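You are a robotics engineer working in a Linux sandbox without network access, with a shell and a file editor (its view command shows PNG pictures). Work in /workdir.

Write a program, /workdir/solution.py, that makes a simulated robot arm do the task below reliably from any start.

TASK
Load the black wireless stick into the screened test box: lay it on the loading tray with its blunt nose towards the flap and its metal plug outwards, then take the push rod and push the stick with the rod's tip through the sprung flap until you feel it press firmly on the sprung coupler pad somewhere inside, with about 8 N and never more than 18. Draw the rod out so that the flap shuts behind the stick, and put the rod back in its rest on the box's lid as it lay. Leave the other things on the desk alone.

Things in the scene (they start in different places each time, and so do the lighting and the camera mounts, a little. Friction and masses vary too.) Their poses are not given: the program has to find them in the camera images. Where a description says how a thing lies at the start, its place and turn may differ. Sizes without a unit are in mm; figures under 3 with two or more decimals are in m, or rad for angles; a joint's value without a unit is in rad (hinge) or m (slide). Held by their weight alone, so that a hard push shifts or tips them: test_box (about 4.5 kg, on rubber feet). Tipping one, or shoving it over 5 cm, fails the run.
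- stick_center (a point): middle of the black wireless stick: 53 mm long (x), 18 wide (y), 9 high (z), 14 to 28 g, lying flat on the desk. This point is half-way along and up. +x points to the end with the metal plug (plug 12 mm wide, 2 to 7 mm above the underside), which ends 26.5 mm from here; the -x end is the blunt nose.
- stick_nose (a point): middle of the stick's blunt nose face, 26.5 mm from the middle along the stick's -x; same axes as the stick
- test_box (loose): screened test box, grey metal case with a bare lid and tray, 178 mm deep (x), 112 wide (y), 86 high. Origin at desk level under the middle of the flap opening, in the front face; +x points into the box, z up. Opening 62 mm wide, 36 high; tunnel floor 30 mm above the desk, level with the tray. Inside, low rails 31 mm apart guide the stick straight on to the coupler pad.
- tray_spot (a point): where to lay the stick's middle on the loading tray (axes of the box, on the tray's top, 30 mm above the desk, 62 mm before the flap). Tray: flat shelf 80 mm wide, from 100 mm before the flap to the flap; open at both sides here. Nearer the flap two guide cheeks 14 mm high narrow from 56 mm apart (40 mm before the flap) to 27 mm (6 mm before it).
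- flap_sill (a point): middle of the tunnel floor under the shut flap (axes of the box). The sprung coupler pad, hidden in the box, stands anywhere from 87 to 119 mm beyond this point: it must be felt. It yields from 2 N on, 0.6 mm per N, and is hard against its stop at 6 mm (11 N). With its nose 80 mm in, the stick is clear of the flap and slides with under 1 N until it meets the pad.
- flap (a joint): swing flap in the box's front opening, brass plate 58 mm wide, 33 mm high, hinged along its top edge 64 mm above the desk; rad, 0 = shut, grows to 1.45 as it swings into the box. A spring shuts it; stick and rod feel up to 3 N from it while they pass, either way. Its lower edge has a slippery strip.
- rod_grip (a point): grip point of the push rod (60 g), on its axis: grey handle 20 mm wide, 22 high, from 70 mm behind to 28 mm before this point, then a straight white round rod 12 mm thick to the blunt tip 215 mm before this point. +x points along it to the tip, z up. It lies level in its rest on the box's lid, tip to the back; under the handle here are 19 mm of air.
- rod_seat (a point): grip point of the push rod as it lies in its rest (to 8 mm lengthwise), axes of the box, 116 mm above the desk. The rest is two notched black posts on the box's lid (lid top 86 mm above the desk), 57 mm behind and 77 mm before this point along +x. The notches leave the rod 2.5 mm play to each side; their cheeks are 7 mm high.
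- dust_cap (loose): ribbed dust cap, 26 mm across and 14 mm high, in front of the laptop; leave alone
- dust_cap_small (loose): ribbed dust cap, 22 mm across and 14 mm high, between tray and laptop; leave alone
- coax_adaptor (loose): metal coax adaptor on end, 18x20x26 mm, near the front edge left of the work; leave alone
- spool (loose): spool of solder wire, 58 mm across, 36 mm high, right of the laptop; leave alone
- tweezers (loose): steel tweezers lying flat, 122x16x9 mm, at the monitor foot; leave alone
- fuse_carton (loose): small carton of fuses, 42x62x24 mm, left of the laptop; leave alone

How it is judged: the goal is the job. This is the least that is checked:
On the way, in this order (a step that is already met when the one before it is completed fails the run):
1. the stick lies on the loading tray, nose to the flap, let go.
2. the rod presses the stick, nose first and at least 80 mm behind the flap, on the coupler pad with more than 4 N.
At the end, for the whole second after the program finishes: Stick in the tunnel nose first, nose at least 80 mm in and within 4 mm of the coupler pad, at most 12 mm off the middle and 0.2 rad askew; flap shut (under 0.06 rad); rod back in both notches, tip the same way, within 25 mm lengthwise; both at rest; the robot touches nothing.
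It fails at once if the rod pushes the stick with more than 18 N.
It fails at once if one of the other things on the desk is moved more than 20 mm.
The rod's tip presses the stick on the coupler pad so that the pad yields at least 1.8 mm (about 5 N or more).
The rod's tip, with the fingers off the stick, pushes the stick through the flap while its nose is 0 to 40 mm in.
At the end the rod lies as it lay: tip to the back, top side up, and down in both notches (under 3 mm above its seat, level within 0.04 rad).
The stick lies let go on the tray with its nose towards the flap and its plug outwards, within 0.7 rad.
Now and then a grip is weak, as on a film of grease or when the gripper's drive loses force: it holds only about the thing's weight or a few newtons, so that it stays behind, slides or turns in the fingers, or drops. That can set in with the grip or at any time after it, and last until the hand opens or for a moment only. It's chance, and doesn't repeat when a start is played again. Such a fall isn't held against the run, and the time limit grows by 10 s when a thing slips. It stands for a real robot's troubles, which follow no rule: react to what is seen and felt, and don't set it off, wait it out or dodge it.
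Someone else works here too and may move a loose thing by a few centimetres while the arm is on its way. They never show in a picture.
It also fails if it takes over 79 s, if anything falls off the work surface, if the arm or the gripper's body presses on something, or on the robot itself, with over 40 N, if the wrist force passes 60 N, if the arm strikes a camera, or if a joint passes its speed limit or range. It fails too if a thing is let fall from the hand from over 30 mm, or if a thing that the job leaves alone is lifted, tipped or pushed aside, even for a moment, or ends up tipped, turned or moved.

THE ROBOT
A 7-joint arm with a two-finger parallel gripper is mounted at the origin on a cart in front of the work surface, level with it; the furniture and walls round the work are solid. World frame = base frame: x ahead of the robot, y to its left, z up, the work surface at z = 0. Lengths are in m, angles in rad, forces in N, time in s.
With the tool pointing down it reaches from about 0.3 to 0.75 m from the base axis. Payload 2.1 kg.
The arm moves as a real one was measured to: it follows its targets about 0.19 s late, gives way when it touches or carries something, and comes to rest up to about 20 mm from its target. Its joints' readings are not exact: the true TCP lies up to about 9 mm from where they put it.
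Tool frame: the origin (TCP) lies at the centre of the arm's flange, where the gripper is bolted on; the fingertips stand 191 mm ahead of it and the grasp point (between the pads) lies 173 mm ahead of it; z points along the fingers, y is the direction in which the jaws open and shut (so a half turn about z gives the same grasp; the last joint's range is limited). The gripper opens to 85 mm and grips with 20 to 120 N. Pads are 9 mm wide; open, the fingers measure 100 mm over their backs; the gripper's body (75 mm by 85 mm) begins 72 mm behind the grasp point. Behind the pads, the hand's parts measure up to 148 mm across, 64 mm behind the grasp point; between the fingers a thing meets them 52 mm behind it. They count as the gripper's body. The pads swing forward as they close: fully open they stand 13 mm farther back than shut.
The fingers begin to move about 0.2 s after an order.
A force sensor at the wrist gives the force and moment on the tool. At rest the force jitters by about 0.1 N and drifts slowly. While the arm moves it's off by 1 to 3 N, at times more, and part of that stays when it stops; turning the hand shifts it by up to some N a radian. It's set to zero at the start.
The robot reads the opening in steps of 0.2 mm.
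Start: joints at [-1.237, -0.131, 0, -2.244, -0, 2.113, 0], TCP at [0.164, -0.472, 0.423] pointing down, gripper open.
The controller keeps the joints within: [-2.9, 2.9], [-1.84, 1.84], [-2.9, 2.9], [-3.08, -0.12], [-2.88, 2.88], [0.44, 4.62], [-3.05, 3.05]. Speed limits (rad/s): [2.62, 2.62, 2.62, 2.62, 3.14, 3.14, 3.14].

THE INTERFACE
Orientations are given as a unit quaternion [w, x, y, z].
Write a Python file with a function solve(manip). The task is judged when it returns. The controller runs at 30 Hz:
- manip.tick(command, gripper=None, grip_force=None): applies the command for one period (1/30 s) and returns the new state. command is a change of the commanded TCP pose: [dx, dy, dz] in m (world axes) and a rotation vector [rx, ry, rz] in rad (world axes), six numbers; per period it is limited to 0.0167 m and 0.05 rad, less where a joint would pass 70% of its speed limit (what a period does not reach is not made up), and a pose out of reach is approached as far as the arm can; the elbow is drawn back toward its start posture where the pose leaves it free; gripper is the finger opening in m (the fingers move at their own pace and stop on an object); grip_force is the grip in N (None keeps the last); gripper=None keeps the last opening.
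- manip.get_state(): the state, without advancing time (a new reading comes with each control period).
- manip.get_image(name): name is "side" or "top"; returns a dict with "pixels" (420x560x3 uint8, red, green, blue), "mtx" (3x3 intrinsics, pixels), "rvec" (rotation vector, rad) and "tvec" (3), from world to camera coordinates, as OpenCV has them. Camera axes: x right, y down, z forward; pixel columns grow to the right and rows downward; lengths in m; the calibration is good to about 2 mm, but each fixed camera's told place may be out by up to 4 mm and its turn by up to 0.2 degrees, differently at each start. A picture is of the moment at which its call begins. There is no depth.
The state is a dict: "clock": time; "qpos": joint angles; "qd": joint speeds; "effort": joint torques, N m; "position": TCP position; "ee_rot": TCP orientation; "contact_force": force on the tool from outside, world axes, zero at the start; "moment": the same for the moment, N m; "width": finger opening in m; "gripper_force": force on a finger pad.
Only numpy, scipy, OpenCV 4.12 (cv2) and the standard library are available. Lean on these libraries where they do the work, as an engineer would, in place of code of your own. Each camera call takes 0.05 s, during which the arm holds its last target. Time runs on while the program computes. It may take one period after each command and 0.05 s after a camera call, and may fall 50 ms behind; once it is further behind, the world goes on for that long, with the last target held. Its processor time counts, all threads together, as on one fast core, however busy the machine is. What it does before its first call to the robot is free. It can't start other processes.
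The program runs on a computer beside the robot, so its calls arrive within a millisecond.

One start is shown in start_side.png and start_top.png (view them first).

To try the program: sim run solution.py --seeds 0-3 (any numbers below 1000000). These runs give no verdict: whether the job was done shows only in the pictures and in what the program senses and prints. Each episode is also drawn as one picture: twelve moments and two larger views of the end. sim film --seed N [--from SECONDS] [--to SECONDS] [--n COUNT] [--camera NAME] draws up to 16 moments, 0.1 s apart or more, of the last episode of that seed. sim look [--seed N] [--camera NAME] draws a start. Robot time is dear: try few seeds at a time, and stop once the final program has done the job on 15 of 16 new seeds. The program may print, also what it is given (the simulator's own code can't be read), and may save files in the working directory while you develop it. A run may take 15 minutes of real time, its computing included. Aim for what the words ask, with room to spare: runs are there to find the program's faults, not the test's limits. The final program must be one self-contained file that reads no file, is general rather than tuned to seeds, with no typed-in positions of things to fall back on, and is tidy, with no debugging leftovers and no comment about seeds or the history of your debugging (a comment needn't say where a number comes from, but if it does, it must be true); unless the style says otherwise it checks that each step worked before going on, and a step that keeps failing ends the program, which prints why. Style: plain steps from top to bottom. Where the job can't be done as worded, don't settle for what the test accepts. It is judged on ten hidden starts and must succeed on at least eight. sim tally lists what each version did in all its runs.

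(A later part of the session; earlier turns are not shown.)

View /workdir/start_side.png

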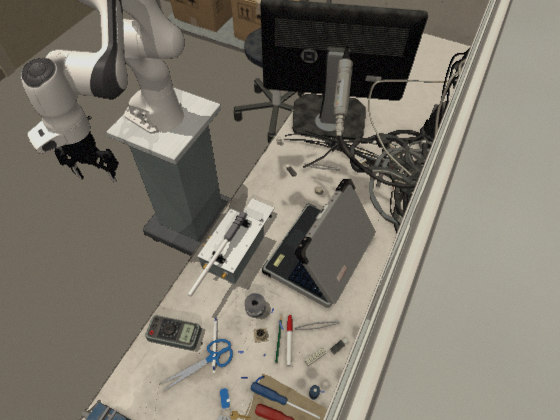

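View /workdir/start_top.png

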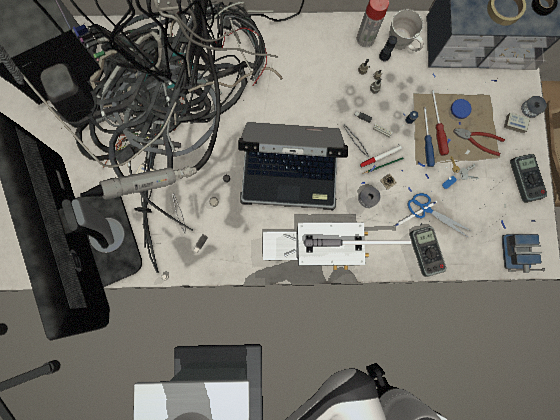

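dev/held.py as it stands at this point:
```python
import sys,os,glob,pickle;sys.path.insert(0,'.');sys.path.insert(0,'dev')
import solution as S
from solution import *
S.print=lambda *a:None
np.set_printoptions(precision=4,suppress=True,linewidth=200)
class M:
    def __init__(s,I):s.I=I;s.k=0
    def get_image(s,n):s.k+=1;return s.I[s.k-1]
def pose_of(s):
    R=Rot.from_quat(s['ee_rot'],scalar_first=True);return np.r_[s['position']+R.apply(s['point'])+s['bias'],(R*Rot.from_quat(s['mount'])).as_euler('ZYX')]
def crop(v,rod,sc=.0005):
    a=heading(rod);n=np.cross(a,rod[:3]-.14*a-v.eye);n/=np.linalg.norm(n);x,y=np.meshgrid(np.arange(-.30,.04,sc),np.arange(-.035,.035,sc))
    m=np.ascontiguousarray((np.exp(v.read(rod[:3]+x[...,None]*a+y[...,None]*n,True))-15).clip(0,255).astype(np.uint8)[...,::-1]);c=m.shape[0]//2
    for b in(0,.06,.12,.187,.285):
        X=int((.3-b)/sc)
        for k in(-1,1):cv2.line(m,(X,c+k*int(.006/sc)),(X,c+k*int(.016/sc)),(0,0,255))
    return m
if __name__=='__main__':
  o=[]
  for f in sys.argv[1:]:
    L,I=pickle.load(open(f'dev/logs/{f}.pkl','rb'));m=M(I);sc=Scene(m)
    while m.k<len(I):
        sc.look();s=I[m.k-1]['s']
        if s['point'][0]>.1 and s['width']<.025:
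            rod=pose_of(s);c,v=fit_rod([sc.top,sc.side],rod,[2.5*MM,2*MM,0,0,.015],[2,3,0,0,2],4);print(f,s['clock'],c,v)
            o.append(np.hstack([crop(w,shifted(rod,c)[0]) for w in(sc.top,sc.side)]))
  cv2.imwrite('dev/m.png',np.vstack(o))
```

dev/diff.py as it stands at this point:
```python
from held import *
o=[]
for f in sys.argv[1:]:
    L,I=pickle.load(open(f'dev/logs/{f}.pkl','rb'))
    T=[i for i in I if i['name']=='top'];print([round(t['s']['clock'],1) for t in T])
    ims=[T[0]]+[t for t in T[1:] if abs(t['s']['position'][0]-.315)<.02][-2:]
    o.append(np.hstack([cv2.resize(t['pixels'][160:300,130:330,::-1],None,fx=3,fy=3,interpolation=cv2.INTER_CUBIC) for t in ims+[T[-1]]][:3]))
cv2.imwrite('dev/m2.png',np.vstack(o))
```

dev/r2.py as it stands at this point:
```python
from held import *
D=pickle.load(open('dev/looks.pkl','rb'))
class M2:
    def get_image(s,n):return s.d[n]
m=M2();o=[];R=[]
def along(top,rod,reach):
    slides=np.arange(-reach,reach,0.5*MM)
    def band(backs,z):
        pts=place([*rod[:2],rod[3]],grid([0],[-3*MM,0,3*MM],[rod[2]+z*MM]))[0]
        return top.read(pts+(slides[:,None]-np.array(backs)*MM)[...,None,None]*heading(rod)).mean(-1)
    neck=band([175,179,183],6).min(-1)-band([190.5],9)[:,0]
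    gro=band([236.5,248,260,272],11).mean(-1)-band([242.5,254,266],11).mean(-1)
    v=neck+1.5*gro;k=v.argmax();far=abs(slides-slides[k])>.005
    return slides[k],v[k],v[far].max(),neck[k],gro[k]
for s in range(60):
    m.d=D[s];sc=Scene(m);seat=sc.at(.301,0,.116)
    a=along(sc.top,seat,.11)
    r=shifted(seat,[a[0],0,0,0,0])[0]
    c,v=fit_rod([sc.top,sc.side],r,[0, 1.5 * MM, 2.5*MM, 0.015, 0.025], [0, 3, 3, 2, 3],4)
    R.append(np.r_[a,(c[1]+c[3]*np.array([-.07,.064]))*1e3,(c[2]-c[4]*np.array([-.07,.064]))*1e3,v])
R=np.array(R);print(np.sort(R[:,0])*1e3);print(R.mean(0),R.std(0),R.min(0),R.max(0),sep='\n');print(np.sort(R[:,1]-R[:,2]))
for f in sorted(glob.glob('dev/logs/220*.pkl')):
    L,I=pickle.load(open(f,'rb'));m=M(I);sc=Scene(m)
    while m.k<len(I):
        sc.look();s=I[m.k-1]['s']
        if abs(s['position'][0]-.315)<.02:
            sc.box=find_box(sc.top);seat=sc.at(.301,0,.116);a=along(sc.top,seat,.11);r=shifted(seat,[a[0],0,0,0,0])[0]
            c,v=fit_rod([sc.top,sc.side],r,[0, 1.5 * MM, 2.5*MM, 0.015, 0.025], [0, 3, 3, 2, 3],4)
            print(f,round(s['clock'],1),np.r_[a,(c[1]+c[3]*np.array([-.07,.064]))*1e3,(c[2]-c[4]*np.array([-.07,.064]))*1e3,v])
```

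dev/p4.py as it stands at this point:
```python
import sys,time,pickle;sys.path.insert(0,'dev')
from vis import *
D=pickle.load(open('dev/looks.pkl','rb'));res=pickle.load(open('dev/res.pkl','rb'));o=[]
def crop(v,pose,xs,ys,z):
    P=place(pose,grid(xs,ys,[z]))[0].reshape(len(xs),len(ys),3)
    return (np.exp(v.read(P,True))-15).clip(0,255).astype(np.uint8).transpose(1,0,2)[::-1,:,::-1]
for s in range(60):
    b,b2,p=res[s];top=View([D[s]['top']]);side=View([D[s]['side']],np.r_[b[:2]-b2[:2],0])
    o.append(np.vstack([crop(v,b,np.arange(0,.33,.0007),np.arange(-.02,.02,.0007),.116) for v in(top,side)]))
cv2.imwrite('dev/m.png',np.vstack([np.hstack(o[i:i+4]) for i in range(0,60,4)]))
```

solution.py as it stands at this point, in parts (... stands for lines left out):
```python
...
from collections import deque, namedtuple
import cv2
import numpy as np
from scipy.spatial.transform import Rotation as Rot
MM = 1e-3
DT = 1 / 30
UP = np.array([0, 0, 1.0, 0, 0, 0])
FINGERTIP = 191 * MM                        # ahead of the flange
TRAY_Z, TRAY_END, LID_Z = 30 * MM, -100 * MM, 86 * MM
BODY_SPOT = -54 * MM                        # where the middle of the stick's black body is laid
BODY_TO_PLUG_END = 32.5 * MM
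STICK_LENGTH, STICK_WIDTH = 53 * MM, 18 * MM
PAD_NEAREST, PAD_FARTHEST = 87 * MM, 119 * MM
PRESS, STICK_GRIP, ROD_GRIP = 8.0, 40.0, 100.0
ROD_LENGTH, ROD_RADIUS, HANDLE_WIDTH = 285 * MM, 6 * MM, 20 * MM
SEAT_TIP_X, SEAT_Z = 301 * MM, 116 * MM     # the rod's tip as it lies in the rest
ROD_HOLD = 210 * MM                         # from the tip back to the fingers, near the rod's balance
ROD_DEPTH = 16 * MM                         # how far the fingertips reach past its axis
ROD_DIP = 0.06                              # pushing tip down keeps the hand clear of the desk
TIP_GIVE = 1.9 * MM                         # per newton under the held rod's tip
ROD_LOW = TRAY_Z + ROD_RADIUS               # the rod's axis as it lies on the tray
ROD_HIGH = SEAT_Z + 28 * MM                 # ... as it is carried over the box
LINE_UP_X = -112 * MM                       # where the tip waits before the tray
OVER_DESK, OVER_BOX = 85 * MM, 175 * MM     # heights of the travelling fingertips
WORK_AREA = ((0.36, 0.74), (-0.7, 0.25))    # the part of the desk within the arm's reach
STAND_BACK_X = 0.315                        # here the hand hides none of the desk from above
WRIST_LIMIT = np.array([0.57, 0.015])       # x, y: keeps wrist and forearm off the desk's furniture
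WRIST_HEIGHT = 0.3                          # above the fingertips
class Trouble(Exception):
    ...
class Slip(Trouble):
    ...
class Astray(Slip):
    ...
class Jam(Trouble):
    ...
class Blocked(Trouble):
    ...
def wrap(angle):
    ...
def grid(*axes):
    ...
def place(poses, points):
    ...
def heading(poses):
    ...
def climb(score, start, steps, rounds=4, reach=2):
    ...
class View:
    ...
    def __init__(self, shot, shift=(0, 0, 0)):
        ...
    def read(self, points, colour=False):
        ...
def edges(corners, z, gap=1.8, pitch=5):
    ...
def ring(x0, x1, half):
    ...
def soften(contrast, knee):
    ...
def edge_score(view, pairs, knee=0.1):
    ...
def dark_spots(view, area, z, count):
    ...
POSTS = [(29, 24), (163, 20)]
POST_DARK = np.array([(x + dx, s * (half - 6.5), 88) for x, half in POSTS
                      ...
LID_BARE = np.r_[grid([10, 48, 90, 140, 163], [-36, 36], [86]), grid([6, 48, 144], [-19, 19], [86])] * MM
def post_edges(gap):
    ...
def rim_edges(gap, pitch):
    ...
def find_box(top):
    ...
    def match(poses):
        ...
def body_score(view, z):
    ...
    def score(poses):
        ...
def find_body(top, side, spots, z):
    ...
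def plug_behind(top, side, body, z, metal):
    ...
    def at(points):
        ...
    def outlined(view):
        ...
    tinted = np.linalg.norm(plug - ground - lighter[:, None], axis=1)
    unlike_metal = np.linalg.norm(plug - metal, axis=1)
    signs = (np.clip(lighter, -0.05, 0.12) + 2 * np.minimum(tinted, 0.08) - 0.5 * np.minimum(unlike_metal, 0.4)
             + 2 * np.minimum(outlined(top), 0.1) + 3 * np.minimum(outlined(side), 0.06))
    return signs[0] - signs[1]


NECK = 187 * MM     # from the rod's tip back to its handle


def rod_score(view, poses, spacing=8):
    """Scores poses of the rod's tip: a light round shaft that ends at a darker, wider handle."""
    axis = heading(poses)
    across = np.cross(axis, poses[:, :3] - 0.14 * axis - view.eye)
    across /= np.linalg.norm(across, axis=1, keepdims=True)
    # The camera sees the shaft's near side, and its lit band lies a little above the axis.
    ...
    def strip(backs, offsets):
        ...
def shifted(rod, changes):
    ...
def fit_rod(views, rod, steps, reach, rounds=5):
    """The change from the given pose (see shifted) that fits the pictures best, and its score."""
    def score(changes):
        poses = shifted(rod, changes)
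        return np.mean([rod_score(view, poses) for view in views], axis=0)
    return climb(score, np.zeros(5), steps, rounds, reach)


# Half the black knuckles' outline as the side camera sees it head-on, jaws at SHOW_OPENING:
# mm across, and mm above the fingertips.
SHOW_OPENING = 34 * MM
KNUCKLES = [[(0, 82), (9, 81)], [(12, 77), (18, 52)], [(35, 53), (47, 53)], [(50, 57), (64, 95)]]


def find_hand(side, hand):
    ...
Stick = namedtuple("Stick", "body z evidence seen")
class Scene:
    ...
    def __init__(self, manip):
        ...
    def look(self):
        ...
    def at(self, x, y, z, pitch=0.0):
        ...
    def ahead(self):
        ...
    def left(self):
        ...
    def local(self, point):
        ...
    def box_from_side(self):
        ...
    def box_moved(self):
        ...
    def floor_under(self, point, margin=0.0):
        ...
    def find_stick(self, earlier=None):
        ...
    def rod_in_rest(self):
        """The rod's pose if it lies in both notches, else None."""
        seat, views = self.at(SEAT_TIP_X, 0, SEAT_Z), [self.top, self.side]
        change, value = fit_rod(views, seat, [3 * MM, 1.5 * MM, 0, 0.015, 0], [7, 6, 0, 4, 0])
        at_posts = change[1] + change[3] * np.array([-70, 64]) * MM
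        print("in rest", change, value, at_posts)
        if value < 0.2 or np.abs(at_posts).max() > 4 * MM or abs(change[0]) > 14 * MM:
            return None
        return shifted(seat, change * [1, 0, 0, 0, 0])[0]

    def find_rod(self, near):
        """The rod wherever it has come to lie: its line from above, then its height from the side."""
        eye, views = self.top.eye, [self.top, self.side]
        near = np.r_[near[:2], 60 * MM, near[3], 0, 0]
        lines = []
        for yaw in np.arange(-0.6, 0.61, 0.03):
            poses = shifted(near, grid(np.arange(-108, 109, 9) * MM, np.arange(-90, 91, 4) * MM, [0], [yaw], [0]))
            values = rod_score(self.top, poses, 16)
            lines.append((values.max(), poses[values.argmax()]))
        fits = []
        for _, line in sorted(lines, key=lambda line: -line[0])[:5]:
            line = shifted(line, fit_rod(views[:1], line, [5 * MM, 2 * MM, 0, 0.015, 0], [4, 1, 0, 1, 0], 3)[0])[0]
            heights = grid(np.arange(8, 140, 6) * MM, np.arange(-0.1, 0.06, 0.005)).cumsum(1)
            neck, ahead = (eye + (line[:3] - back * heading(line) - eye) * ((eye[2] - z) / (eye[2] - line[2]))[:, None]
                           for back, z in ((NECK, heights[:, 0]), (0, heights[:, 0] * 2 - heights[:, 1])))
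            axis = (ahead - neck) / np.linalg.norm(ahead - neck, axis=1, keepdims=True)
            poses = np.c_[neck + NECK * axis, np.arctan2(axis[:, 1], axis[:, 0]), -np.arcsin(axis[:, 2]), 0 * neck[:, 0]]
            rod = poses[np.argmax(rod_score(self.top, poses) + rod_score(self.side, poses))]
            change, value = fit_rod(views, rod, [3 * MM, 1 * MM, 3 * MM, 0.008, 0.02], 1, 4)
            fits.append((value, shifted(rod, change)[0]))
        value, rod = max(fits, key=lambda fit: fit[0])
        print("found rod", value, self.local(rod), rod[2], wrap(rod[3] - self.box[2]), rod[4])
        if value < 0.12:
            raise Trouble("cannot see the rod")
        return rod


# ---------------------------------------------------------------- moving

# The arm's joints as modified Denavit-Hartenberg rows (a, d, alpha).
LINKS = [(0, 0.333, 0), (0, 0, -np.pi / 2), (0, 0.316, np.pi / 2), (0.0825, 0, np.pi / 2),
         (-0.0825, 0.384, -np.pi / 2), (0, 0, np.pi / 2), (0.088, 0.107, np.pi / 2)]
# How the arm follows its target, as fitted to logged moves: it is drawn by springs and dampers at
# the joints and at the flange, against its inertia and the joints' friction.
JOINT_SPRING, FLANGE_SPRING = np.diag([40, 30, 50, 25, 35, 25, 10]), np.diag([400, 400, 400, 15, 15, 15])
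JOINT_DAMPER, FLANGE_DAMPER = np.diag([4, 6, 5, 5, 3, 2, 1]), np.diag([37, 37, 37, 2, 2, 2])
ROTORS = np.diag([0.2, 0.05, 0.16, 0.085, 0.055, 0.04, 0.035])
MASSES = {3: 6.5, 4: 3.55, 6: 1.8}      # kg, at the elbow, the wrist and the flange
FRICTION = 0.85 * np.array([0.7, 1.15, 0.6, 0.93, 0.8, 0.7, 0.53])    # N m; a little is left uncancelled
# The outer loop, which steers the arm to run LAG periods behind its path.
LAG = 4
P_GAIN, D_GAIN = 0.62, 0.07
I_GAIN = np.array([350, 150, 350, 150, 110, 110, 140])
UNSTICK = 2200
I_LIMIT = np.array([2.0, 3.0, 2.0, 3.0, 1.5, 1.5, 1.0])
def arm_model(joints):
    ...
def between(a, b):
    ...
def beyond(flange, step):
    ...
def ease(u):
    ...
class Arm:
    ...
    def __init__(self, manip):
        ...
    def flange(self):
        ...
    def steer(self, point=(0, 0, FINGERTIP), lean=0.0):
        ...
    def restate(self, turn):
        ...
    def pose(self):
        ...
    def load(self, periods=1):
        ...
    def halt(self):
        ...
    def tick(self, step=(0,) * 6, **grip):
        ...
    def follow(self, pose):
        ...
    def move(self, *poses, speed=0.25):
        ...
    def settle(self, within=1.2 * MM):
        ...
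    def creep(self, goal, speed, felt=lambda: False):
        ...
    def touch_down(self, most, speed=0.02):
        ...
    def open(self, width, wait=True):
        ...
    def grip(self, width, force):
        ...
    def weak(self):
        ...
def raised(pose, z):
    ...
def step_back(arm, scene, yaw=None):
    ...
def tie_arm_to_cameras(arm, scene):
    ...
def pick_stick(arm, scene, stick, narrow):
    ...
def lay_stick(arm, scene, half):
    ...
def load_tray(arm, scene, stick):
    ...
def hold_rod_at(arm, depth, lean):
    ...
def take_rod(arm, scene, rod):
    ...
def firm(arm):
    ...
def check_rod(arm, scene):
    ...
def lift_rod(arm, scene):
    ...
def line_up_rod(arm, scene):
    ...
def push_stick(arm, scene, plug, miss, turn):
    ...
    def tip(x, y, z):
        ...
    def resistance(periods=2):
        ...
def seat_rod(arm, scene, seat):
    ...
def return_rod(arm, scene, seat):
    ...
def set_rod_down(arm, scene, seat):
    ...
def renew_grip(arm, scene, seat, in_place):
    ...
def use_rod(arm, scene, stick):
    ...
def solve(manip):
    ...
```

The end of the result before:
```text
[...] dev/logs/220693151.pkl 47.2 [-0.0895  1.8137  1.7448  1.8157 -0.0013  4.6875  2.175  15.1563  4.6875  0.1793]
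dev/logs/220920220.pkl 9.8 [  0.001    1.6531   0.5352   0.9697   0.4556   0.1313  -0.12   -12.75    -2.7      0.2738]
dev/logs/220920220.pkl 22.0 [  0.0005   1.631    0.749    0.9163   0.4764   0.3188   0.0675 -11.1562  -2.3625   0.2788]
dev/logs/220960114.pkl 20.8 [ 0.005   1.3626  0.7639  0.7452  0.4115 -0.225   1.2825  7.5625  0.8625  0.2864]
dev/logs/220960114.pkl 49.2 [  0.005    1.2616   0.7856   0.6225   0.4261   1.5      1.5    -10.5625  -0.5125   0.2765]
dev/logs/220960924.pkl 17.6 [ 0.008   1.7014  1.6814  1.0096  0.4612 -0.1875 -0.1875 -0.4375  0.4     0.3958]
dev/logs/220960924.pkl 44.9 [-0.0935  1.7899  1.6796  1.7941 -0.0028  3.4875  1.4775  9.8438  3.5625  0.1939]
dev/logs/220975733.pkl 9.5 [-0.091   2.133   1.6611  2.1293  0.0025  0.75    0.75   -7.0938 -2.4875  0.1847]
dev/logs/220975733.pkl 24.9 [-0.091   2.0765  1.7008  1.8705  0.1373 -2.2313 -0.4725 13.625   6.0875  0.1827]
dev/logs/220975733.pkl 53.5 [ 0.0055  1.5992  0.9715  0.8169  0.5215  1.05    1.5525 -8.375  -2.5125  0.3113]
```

```bash
cd /workdir && sed -i 's/v=neck+1.5\*gro/v=np.minimum(neck,.7)+2*gro/' dev/r2.py && python3 dev/r2.py | cut -c1-200; cat > dev/r3.py <<'E'
from held import *
o=[]
for f in sys.argv[1:]:
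    L,I=pickle.load(open(f'dev/logs/{f}.pkl','rb'));m=M(I);sc=Scene(m);seat=sc.at(.301,0,.116)
    o.append(np.hstack([crop(w,seat,.0004) for w in(sc.top,sc.side)]))
    m.k=len(I)-2;sc.look()
    o.append(np.hstack([crop(w,seat,.0004) for w in(sc.top,sc.side)]))
cv2.imwrite('dev/m.png',np.vstack(o))
E
python3 dev/r3.py 220960924 220975733 220693151
```

View /workdir/dev/m.png

```text
[-16.  -16.   -6.   -5.5  -5.5  -5.5  -5.   -5.   -4.5  -4.   -3.5  -3.   -3.   -3.   -3.   -2.5  -2.   -2.   -2.   -1.5  -0.5  -0.5   0.    0.    0.    0.    0.5   0.5   1.    1.    1.5   2.    2.5
   2.5   3.    3.    3.    4.5   4.5   5.    6.    6.    6.5   6.5   6.5   7.    7.    8.    8.    8.    8.5   8.5   9.    9.    9.5  10.   10.   10.   10.   10. ]
[ 0.0017  1.5728  0.9947  0.8725  0.4483  0.0784  0.1915 -2.75   -0.2375  0.3325]
[0.006  0.115  0.3203 0.1945 0.0904 1.1207 0.4945 6.5284 2.3954 0.0377]
[ -0.016    1.3314   0.5057  -0.0143   0.3157  -2.2313  -0.615  -14.125   -4.35     0.2581]
[0.01   1.7732 1.7336 1.1183 0.882  2.6063 1.6575 9.5625 5.15   0.4308]
[0.0112 0.0209 0.0256 0.0277 0.0314 0.0861 0.1701 0.1789 0.1896 0.2294 0.2338 0.2557 0.2587 0.2611 0.3046 0.3392 0.3535 0.3779 0.407  0.4096 0.4376 0.4884 0.4999 0.5122 0.5181 0.5932 0.5957 0.5999
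 0.6009 0.6044 0.618  0.623  0.6452 0.6454 0.6642 0.6975 0.7331 0.7379 0.7656 0.7735 0.7785 0.7951 0.805  0.8079 0.8139 0.8338 0.8599 0.8824 0.8868 0.9031 0.9051 0.9074 0.9152 0.9554 0.9589 0.9597
 1.0217 1.0321 1.0471 1.093 ]
dev/logs/220410178.pkl 10.0 [ 0.001   1.738   0.9755  0.9261  0.519   0.5625  0.5625 -3.5938  2.6875  0.3279]
dev/logs/220410178.pkl 22.9 [ 0.001   1.712   0.9373  0.8909  0.506   0.4313  0.6825 -4.125   2.575   0.3273]
dev/logs/220412405.pkl 19.4 [ -0.0005   1.5372   0.9627   0.8866   0.4186  -0.5062  -0.255  -12.8438  -3.2125   0.301 ]
dev/logs/220412405.pkl 72.4 [-0.0275  1.9117  1.8248 -0.0054  0.9585  3.8812 -1.395   9.875   2.3375  0.0155]
dev/logs/220690577.pkl 16.5 [ 0.      1.4573  1.0377  1.1082  0.3786  0.8063  1.0575 -8.1875 -1.4875  0.3121]
dev/logs/220690577.pkl 46.0 [-0.0005  1.5551  0.6776  0.9094  0.4276 -0.0375 -1.0425 -7.75   -1.8875  0.3123]
dev/logs/220693151.pkl 19.6 [ -0.0005   1.5192   0.9471   0.8946   0.4096  -0.5062  -0.255  -12.8438  -3.2125   0.301 ]
dev/logs/220693151.pkl 47.2 [ 0.009   1.7988  1.7527  0.9207  0.5494  1.9688  0.7125 -0.5    -1.3375  0.3102]
dev/logs/220920220.pkl 9.8 [  0.0005   1.6636   0.6956   0.9251   0.4818   0.45    -0.0525 -12.      -2.7875   0.2778]
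dev/logs/220920220.pkl 22.0 [  0.0005   1.6529   0.865    0.9163   0.4764   0.3188   0.0675 -11.1562  -2.3625   0.2788]
dev/logs/220960114.pkl 20.8 [ 0.005   1.5231  1.0208  0.7452  0.4115 -0.225   1.2825  7.5625  0.8625  0.2864]
dev/logs/220960114.pkl 49.2 [  0.005    1.4747   1.0522   0.6225   0.4261   1.5      1.5    -10.5625  -0.5125   0.2765]
dev/logs/220960924.pkl 17.6 [ 0.008   1.6224  1.5181  1.0096  0.4612 -0.1875 -0.1875 -0.4375  0.4     0.3958]
dev/logs/220960924.pkl 44.9 [-0.0185  1.8     1.6586 -0.0071  0.9035  1.4062  0.15   -7.9688 -1.6875  0.3172]
dev/logs/220975733.pkl 9.5 [-0.0155  1.8323  1.7102 -0.0129  0.9226 -1.9125 -0.405  -2.3125 -1.475   0.2602]
dev/logs/220975733.pkl 24.9 [ 0.0085  1.7268  1.651   0.8297  0.5134 -0.5812  0.1725 -0.0937 -0.5125  0.3302]
dev/logs/220975733.pkl 53.5 [ 0.0055  1.743   1.3007  0.8169  0.5215  1.05    1.5525 -8.375  -2.5125  0.3113]
```

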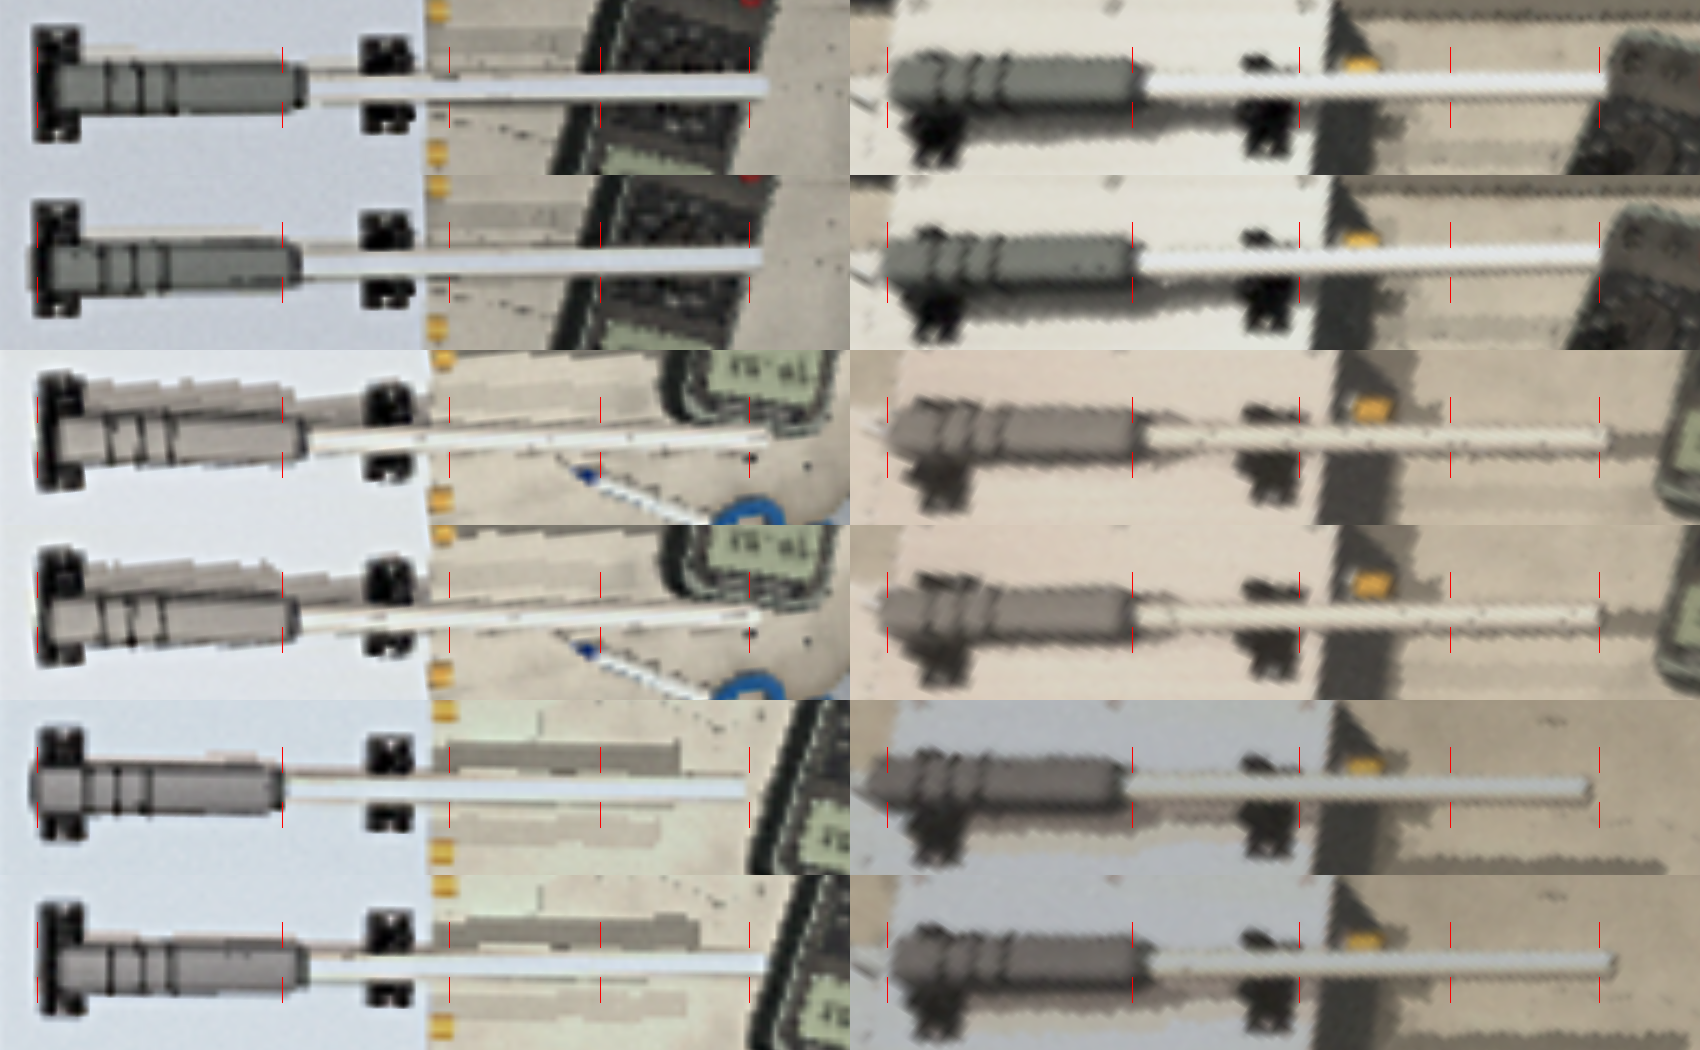

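```bash
cd /workdir && cp solution.py dev/main2.py && python3 - <<'E'
s=open('solution.py').read()
def rep(a,b):
    global s
    assert s.count(a)==1,(s.count(a),a)
    s=s.replace(a,b)
rep('''NECK = 187 * MM     # from the rod's tip back to its handle
''','''NECK = 187 * MM     # from the rod's tip back to its handle
GROOVES = np.array([240.5, 252, 264]) * MM      # ... and to the dark grooves round the handle
''')
rep('''# Half the black knuckles' outline''','''def slide_rod(top, rod, reach):
    """How far along its own axis the rod lies from the given pose, by the handle's neck and grooves."""
    slides = np.arange(-reach, reach, 0.5 * MM)

    def bands(backs, up):
        across = place([*rod[:2], rod[3]], grid([0], [-3 * MM, 0, 3 * MM], [rod[2] + up]))[0]
        return top.read(across + (slides[:, None] - backs)[..., None, None] * heading(rod)).mean(-1)

    neck = bands(NECK - np.array([6, 10, 14]) * MM, 6 * MM).min(-1) - bands(NECK + 1.5 * MM, 9 * MM)[:, 0]
    grooves = bands(np.r_[GROOVES - 6 * MM, GROOVES + 6 * MM], 11 * MM).mean(-1) - bands(GROOVES, 11 * MM).mean(-1)
    return slides[np.argmax(np.tanh(neck / 0.6) + np.tanh(grooves / 0.3))]


# Half the black knuckles' outline''')
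rep('''        change, value = fit_rod(views, seat, [3 * MM, 1.5 * MM, 0, 0.015, 0], [7, 6, 0, 4, 0])
        at_posts = change[1] + change[3] * np.array([-70, 64]) * MM
        print("in rest", change, value, at_posts)
        if value < 0.2 or np.abs(at_posts).max() > 4 * MM or abs(change[0]) > 14 * MM:
            return None
        return shifted(seat, change * [1, 0, 0, 0, 0])[0]
''','''        slide = slide_rod(self.top, seat, 40 * MM)
        rod = self.at(SEAT_TIP_X + slide, 0, SEAT_Z)
        change, value = fit_rod([self.top, self.side], rod, [0, 1.5 * MM, 0, 0.015, 0], [0, 6, 0, 4, 0])
        at_posts = change[1] + change[3] * (np.array(POSTS)[:, 0] * MM - SEAT_TIP_X + ROD_HOLD)
        print("in rest", slide, change, value, at_posts)
        return rod if value > 0.2 and np.abs(at_posts).max() < 4 * MM and abs(slide) < 15 * MM else None
''')
rep('''        seat, views = self.at(SEAT_TIP_X, 0, SEAT_Z), [self.top, self.side]
        slide = slide_rod(self.top, seat, 40 * MM)''','''        slide = slide_rod(self.top, self.at(SEAT_TIP_X, 0, SEAT_Z), 40 * MM)''')
rep('''            line = shifted(line, fit_rod(views[:1], line, [5 * MM, 2 * MM, 0, 0.015, 0], [4, 1, 0, 1, 0], 3)[0])[0]
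''','''            line = shifted(line, fit_rod(views[:1], line, [5 * MM, 2 * MM, 0, 0.015, 0], [4, 1, 0, 1, 0], 3)[0])[0]
            line[:3] += slide_rod(self.top, line, 100 * MM) * heading(line)
''')
open('solution.py','w').write(s)
E
cat > dev/r4.py <<'E'
from held import *
import time
D=pickle.load(open('dev/looks.pkl','rb'))
class M2:
    def get_image(s,n):return s.d[n]
m=M2();R=[];F=[]
rng=np.random.default_rng(0)
for s in range(60):
    m.d=D[s];sc=Scene(m);r=sc.rod_in_rest()
    if r is None:print('none',s);continue
    R.append(sc.local(r)[0]-.301)
    t=time.process_time();f=sc.find_rod(r+np.r_[rng.uniform(-.04,.04,2),0,rng.uniform(-.3,.3),0,0]);t=time.process_time()-t
    F.append(np.r_[sc.local(f-.21*np.r_[heading(f),0,0,0])-sc.local(r)+[.21,0],(f[2]-.21*heading(f)[2]-r[2]),wrap(f[3]-r[3]),f[4]]*1e3)
print(np.sort(R)*1e3,t);F=np.array(F);print(F.mean(0),F.std(0),F.min(0),F.max(0),sep='\n');print(F[abs(F[:,:3]).max(1)>6])
for f in sorted(glob.glob('dev/logs/220*.pkl')):
    L,I=pickle.load(open(f,'rb'));m=M(I);sc=Scene(m)
    while m.k<len(I):
        sc.look();s=I[m.k-1]['s']
        if abs(s['position'][0]-.315)<.02:
            sc.box=find_box(sc.top);r=sc.rod_in_rest()
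            if r is None:
                r=sc.find_rod(sc.at(.05,0,.04));print('found',sc.local(r),r)
            print(f,round(s['clock'],1),sc.local(r)[0]-.301)
E
python3 dev/r4.py
```

```text
[-7.5 -7.5 -7.5 -7.5 -7.  -6.5 -6.5 -6.  -5.  -5.  -5.  -5.  -5.  -4.5 -4.  -4.  -4.  -3.5 -2.5 -2.  -2.  -1.5 -1.5 -1.5 -1.  -1.  -0.5 -0.5  0.   0.   0.5  1.   1.   1.   1.   2.5  3.   3.   4.
  4.   4.5  4.5  4.5  5.   5.5  6.   6.   6.5  6.5  6.5  6.5  7.   7.   7.5  8.   8.   8.   8.   8.5  8.5] 0.765660166999993
[-2.7806  0.214  -0.265   0.211  -7.7619]
[10.9358  0.5644  2.7111  5.3492 17.5753]
[-51.0071  -1.0835  -9.1725 -10.5164 -63.9437]
[ 2.6633  1.8044  5.7668  9.6539 32.8197]
[[-51.0071   0.8665   5.7668  -3.8596  30.1061]
 [-50.8293   0.9967   5.5148  -6.964   32.8197]
 [  0.8213  -1.0835  -9.1725   3.6899 -63.9437]
 [  0.6626  -1.0691  -8.4158   8.7681 -56.1529]
 [-49.0963   0.953    1.875   -4.8779   7.5   ]]
dev/logs/220410178.pkl 10.0 -0.0010000000000000009
dev/logs/220410178.pkl 22.9 -0.0004999999999999449
dev/logs/220412405.pkl 19.4 -0.0014999999999999458
found [0.0592 0.0021] [ 0.5204 -0.3548  0.0425 -1.6126 -0.025   0.    ]
dev/logs/220412405.pkl 72.4 -0.24183839026044854
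dev/logs/220690577.pkl 16.5 -0.0019999999999998908
dev/logs/220690577.pkl 46.0 -0.0019999999999998908
dev/logs/220693151.pkl 19.6 -0.0014999999999999458
dev/logs/220693151.pkl 47.2 0.007000000000000117
dev/logs/220920220.pkl 9.8 -0.0015000000000000013
dev/logs/220920220.pkl 22.0 -0.0014999999999999458
dev/logs/220960114.pkl 20.8 0.0030000000000000027
dev/logs/220960114.pkl 49.2 0.0035000000000000586
dev/logs/220960924.pkl 17.6 0.00599999999999995
dev/logs/220960924.pkl 44.9 0.004000000000000059
dev/logs/220975733.pkl 9.5 0.007000000000000117
dev/logs/220975733.pkl 24.9 0.007000000000000062
dev/logs/220975733.pkl 53.5 0.0035000000000001696
```

```bash
cd /workdir && python3 - <<'E'
s=open('solution.py').read()
a=s.index('    def find_rod(self, near):');b=s.index('# ---------------------------------------------------------------- moving')
s=s[:a]+'''    def find_rod(self, near):
        """The rod wherever it has come to lie: its line from above, then its height from the side."""
        near = np.r_[near[:2], 60 * MM, near[3], 0, 0]
        lines, fits = [], []
        for yaw in np.arange(-0.6, 0.61, 0.03):
            poses = shifted(near, grid(np.arange(-108, 109, 12) * MM, np.arange(-90, 91, 4) * MM, [0], [yaw], [0]))
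            values = rod_score(self.top, poses, 16)
            lines.append((values.max(), poses[values.argmax()]))
        for _, rod in sorted(lines, key=lambda line: -line[0])[:5]:
            change, _ = fit_rod([self.top], rod, [5 * MM, 2 * MM, 0, 0.015, 0], [4, 1, 0, 1, 0], 3)
            rod = shifted(rod, change)[0]
            for reach in (100 * MM, 60 * MM):
                poses = along_sight(self.top, rod)
                rod = poses[np.argmax(rod_score(self.top, poses) + rod_score(self.side, poses))]
                rod[:3] += slide_rod(self.top, rod, reach) * heading(rod)
            change, value = fit_rod([self.top, self.side], rod, [0, 1 * MM, 2 * MM, 0.008, 0.01], 1, 4)
            fits.append((value, shifted(rod, change)[0]))
        value, rod = max(fits, key=lambda fit: fit[0])
        print("found rod", value, self.local(rod), rod[2], wrap(rod[3] - self.box[2]), rod[4])
        if value < 0.12:
            raise Trouble("cannot see the rod")
        return rod

    def clear_lay(self):
        """A pose for the rod's tip on the tray, beside the stick, that puts its handle on bare desk."""
        lays = grid([-48 * MM], [-21 * MM, 21 * MM], np.arange(-0.2, 0.21, 0.05))
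        lays = lays[lays[:, 1] * lays[:, 2] < 0.5 * MM]     # the shaft must not cross the stick
        lays = lays[np.abs(lays[:, 1] - 52 * MM * lays[:, 2]) < 32 * MM]
        poses = np.c_[place(self.box, lays * [1, 1, 0])[0, :, :2], self.box[2] + lays[:, 2]]
        patch = grid(np.arange(-295, -185, 3), np.arange(-27, 28, 3), [5]) * MM
        desk = self.bare.read(place(poses, patch))
        clutter = np.abs(desk - sum(self.bare.read(place(poses, patch + [x, y, 0]))
                                    for x, y in grid([-4 * MM, 4 * MM], [-4 * MM, 4 * MM])) / 4)
        return poses[np.argmin((clutter ** 4).mean(-1))]


'''+s[b:]
s=s.replace('''def slide_rod(top''','''def along_sight(top, rod):
    """Poses at all heights and slopes that look the same from above as this one."""
    heights = grid(np.arange(8, 140, 5) * MM, np.arange(-0.1, 0.06, 0.005)).cumsum(1)
    neck, tip = (top.eye + (point - top.eye) * ((top.eye[2] - z) / (top.eye[2] - point[2]))[:, None]
                 for point, z in zip((rod[:3] - NECK * heading(rod), rod[:3]), heights.T))
    x, y, z = ((tip - neck) / np.linalg.norm(tip - neck, axis=1, keepdims=True)).T
    return np.c_[neck + NECK * np.c_[x, y, z], np.arctan2(y, x), -np.arcsin(z), 0 * z]


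def slide_rod(top''')
s=s.replace("np.arange(-0.1, 0.06, 0.005)).cumsum(1)","np.arange(-0.06, 0.1, 0.005)).cumsum(1)")
open('solution.py','w').write(s)
E
python3 dev/r4.py | head -24
cat > dev/heat.py <<'E'
from held import *
D=pickle.load(open('dev/looks.pkl','rb'))
class M2:
    def get_image(s,n):return s.d[n]
m=M2();o=[]
for s in range(60):
    m.d=D[s];sc=Scene(m)
    st=sc.find_stick()
    px=D[s]['top']['pixels'];mask=np.zeros(px.shape[:2],np.uint8)
    q=(place(st.body,grid([-.038,.026],[-.014,.014],[.005]))[0]-sc.top.eye)@sc.top.matrix.T
    cv2.fillConvexPoly(mask,cv2.convexHull(np.round(q[:,:2]/q[:,2:]).astype(np.int32)),1)
    sc.bare=View(dict(D[s]['top'],pixels=cv2.inpaint(px,mask,3,cv2.INPAINT_TELEA)))
    lay=sc.clear_lay()
    x,y=np.meshgrid(np.arange(-.44,-.0,.0016),np.arange(.12,-.12,-.0016))
    P=place(sc.box,np.c_[x.ravel(),y.ravel(),0*x.ravel()])[0].reshape(*x.shape,3)
    im=np.ascontiguousarray((np.exp(sc.bare.read(P,True))-15).clip(0,255).astype(np.uint8)[...,::-1])
    for pts in ([[-.285,-.01,0],[-.285,.01,0],[-.187,.01,0],[-.187,-.01,0]],[[-.187,0,0],[0,0,0]],[[-.21,-.024,0],[-.21,.024,0]]):
        c=np.array([sc.local(p) for p in place(lay,pts)[0]]);cv2.polylines(im,[np.c_[(c[:,0]+.44)/.0016,(.12-c[:,1])/.0016].astype(np.int32)],True,(0,0,255))
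    cv2.putText(im,str(s),(2,14),0,.5,(0,255,255),1);o.append(im)
cv2.imwrite('dev/m.png',np.vstack([np.hstack(o[i:i+6]) for i in range(0,60,6)]))
E
python3 dev/heat.py
```

View /workdir/dev/m.png

```text
[-7.5 -7.5 -7.5 -7.5 -7.  -6.5 -6.5 -6.  -5.  -5.  -5.  -5.  -5.  -4.5 -4.  -4.  -4.  -3.5 -2.5 -2.  -2.  -1.5 -1.5 -1.5 -1.  -1.  -0.5 -0.5  0.   0.   0.5  1.   1.   1.   1.   2.5  3.   3.   4.
  4.   4.5  4.5  4.5  5.   5.5  6.   6.   6.5  6.5  6.5  6.5  7.   7.   7.5  8.   8.   8.   8.   8.5  8.5] 0.8381092439999946
[ -0.0053   0.0752  -0.9376   1.2353 -12.7668]
[ 0.4662  0.5827  2.578   5.4451 18.4117]
[ -1.1154  -1.1415  -7.8316 -10.7664 -70.9672]
[ 1.3393  1.542   3.25    9.9557 30.7672]
[[  0.0347  -0.9877  -6.3702   8.5502 -45.717 ]
 [  1.3393  -0.4036  -7.8316  -3.3362 -70.9672]]
dev/logs/220410178.pkl 10.0 -0.0010000000000000009
dev/logs/220410178.pkl 22.9 -0.0004999999999999449
dev/logs/220412405.pkl 19.4 -0.0014999999999999458
found [0.056  0.0023] [ 0.5208 -0.3517  0.0401 -1.6107 -0.0142  0.    ]
dev/logs/220412405.pkl 72.4 -0.24500910629047393
dev/logs/220690577.pkl 16.5 -0.0019999999999998908
dev/logs/220690577.pkl 46.0 -0.0019999999999998908
dev/logs/220693151.pkl 19.6 -0.0014999999999999458
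dev/logs/220693151.pkl 47.2 0.007000000000000117
dev/logs/220920220.pkl 9.8 -0.0015000000000000013
dev/logs/220920220.pkl 22.0 -0.0014999999999999458
dev/logs/220960114.pkl 20.8 0.0030000000000000027
dev/logs/220960114.pkl 49.2 0.0035000000000000586
dev/logs/220960924.pkl 17.6 0.00599999999999995
dev/logs/220960924.pkl 44.9 0.004000000000000059
dev/logs/220975733.pkl 9.5 0.007000000000000117
```

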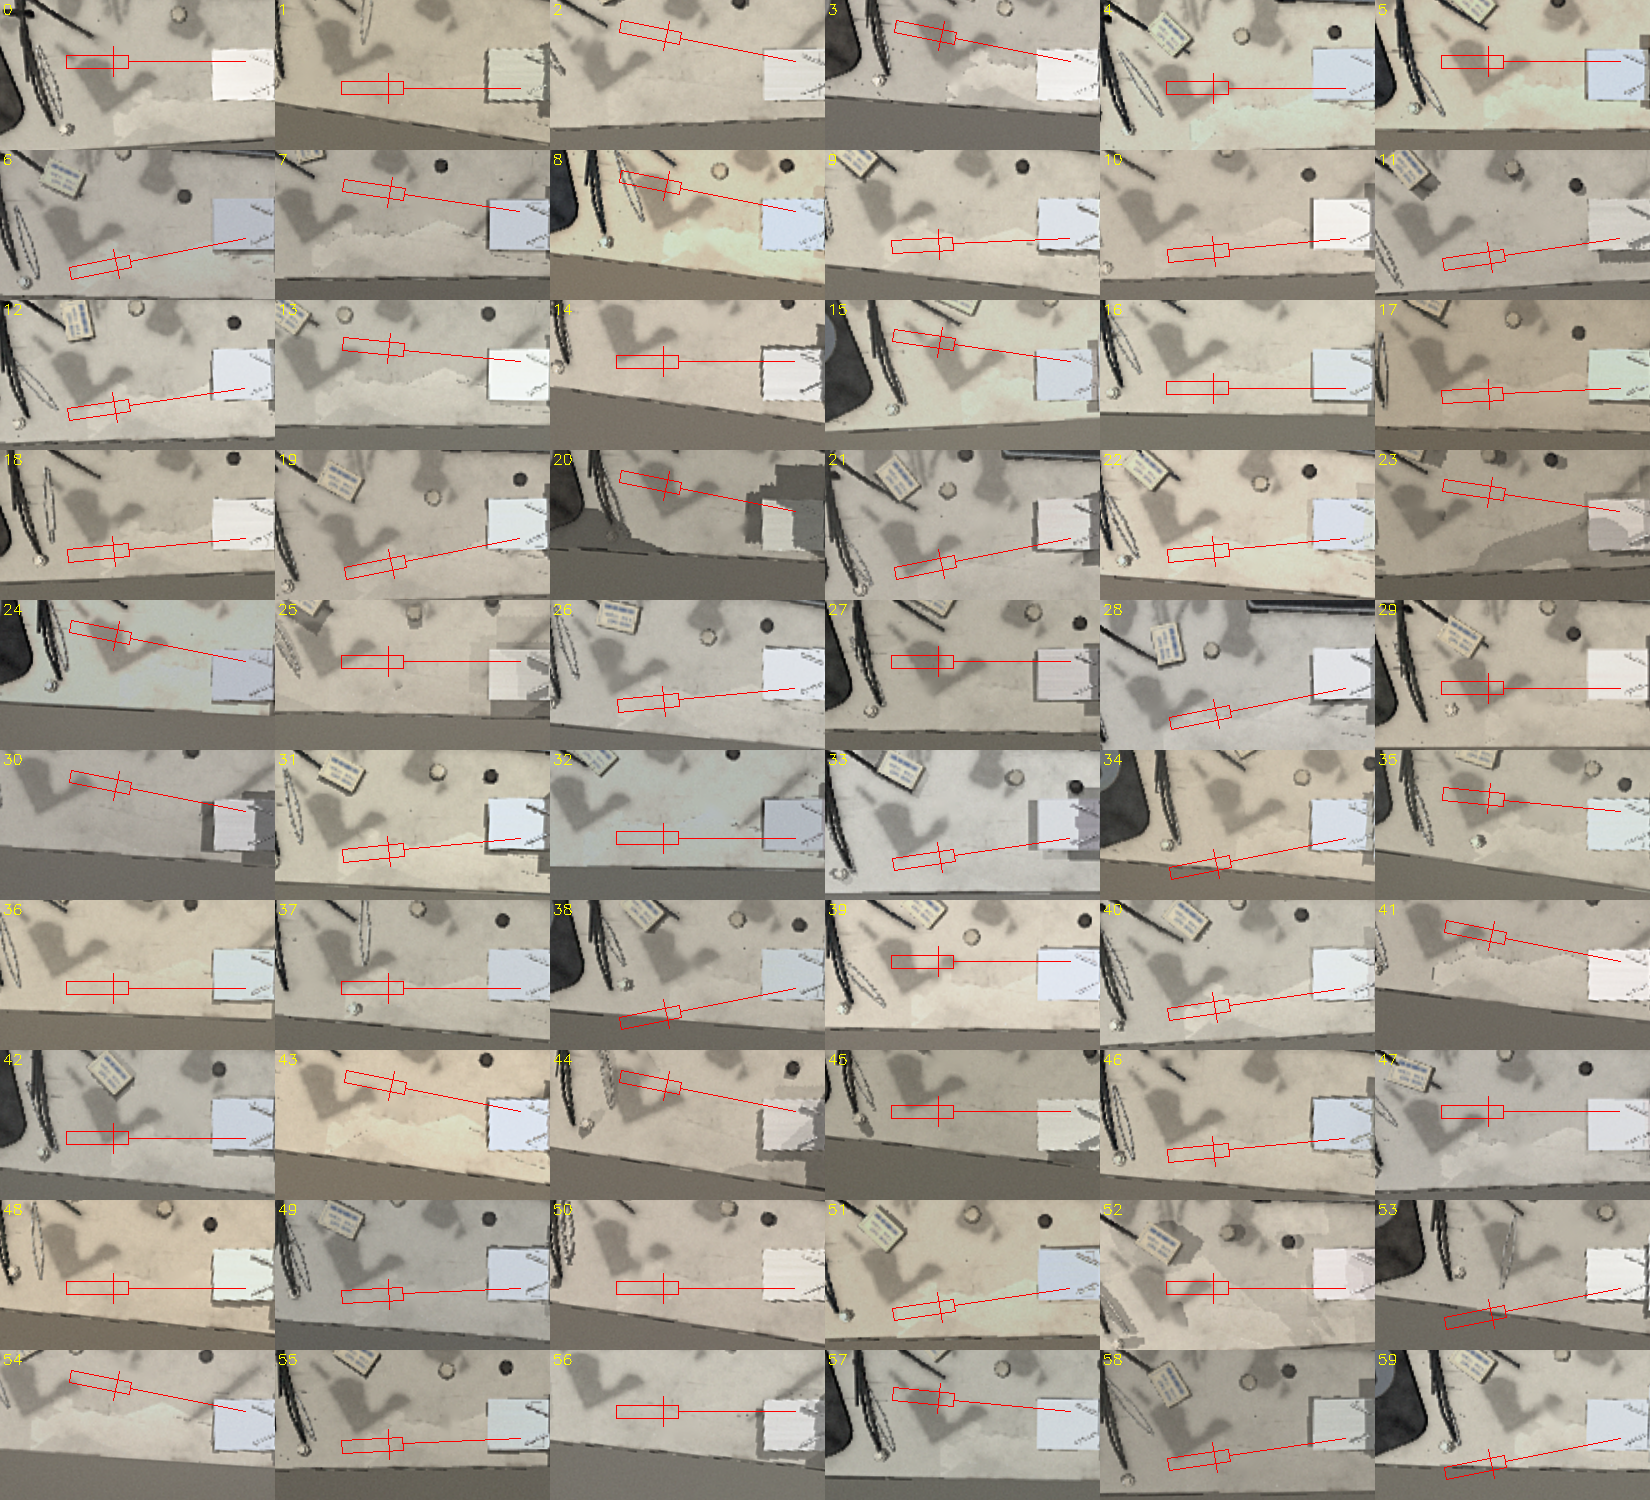

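```bash
cd /workdir && python3 - <<'E'
s=open('solution.py').read()
a=s.index('    def clear_lay(self):');b=s.index('# ---------------------------------------------------------------- moving')
s=s[:a]+'''    def clear_lay(self):
        """A desk pose for the rod's tip on the tray, beside the stick, that puts its handle on bare desk."""
        lays = np.array([(-48 * MM, s * 21 * MM, -s * swing) for s in (1, -1) for swing in (-0.04, 0, 0.04, 0.08, 0.12)])
        poses = np.c_[place(self.box, lays * [1, 1, 0])[0, :, :2], self.box[2] + lays[:, 2]]
        handle_and_fingers = np.r_[grid(np.arange(-288, -186, 3), np.arange(-15, 16, 3), [5]),
                                   grid(np.arange(-222, -197, 3), np.arange(-30, 31, 3), [5])] * MM
        points = place(poses, handle_and_fingers)
        around = np.mean([self.bare.read(points + step) for step in grid([-4, 4], [-4, 4], [0]) * MM], axis=0)
        clutter = ((self.bare.read(points) - around) ** 4).mean(-1) ** 0.25
        nearer_edge_than_box = points[..., 0].min(-1) < self.box[0] - 56 * MM
        return poses[np.argmin(clutter + nearer_edge_than_box)]


'''+s[b:]
open('solution.py','w').write(s)
E
python3 dev/heat.py
```

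View /workdir/dev/m.png

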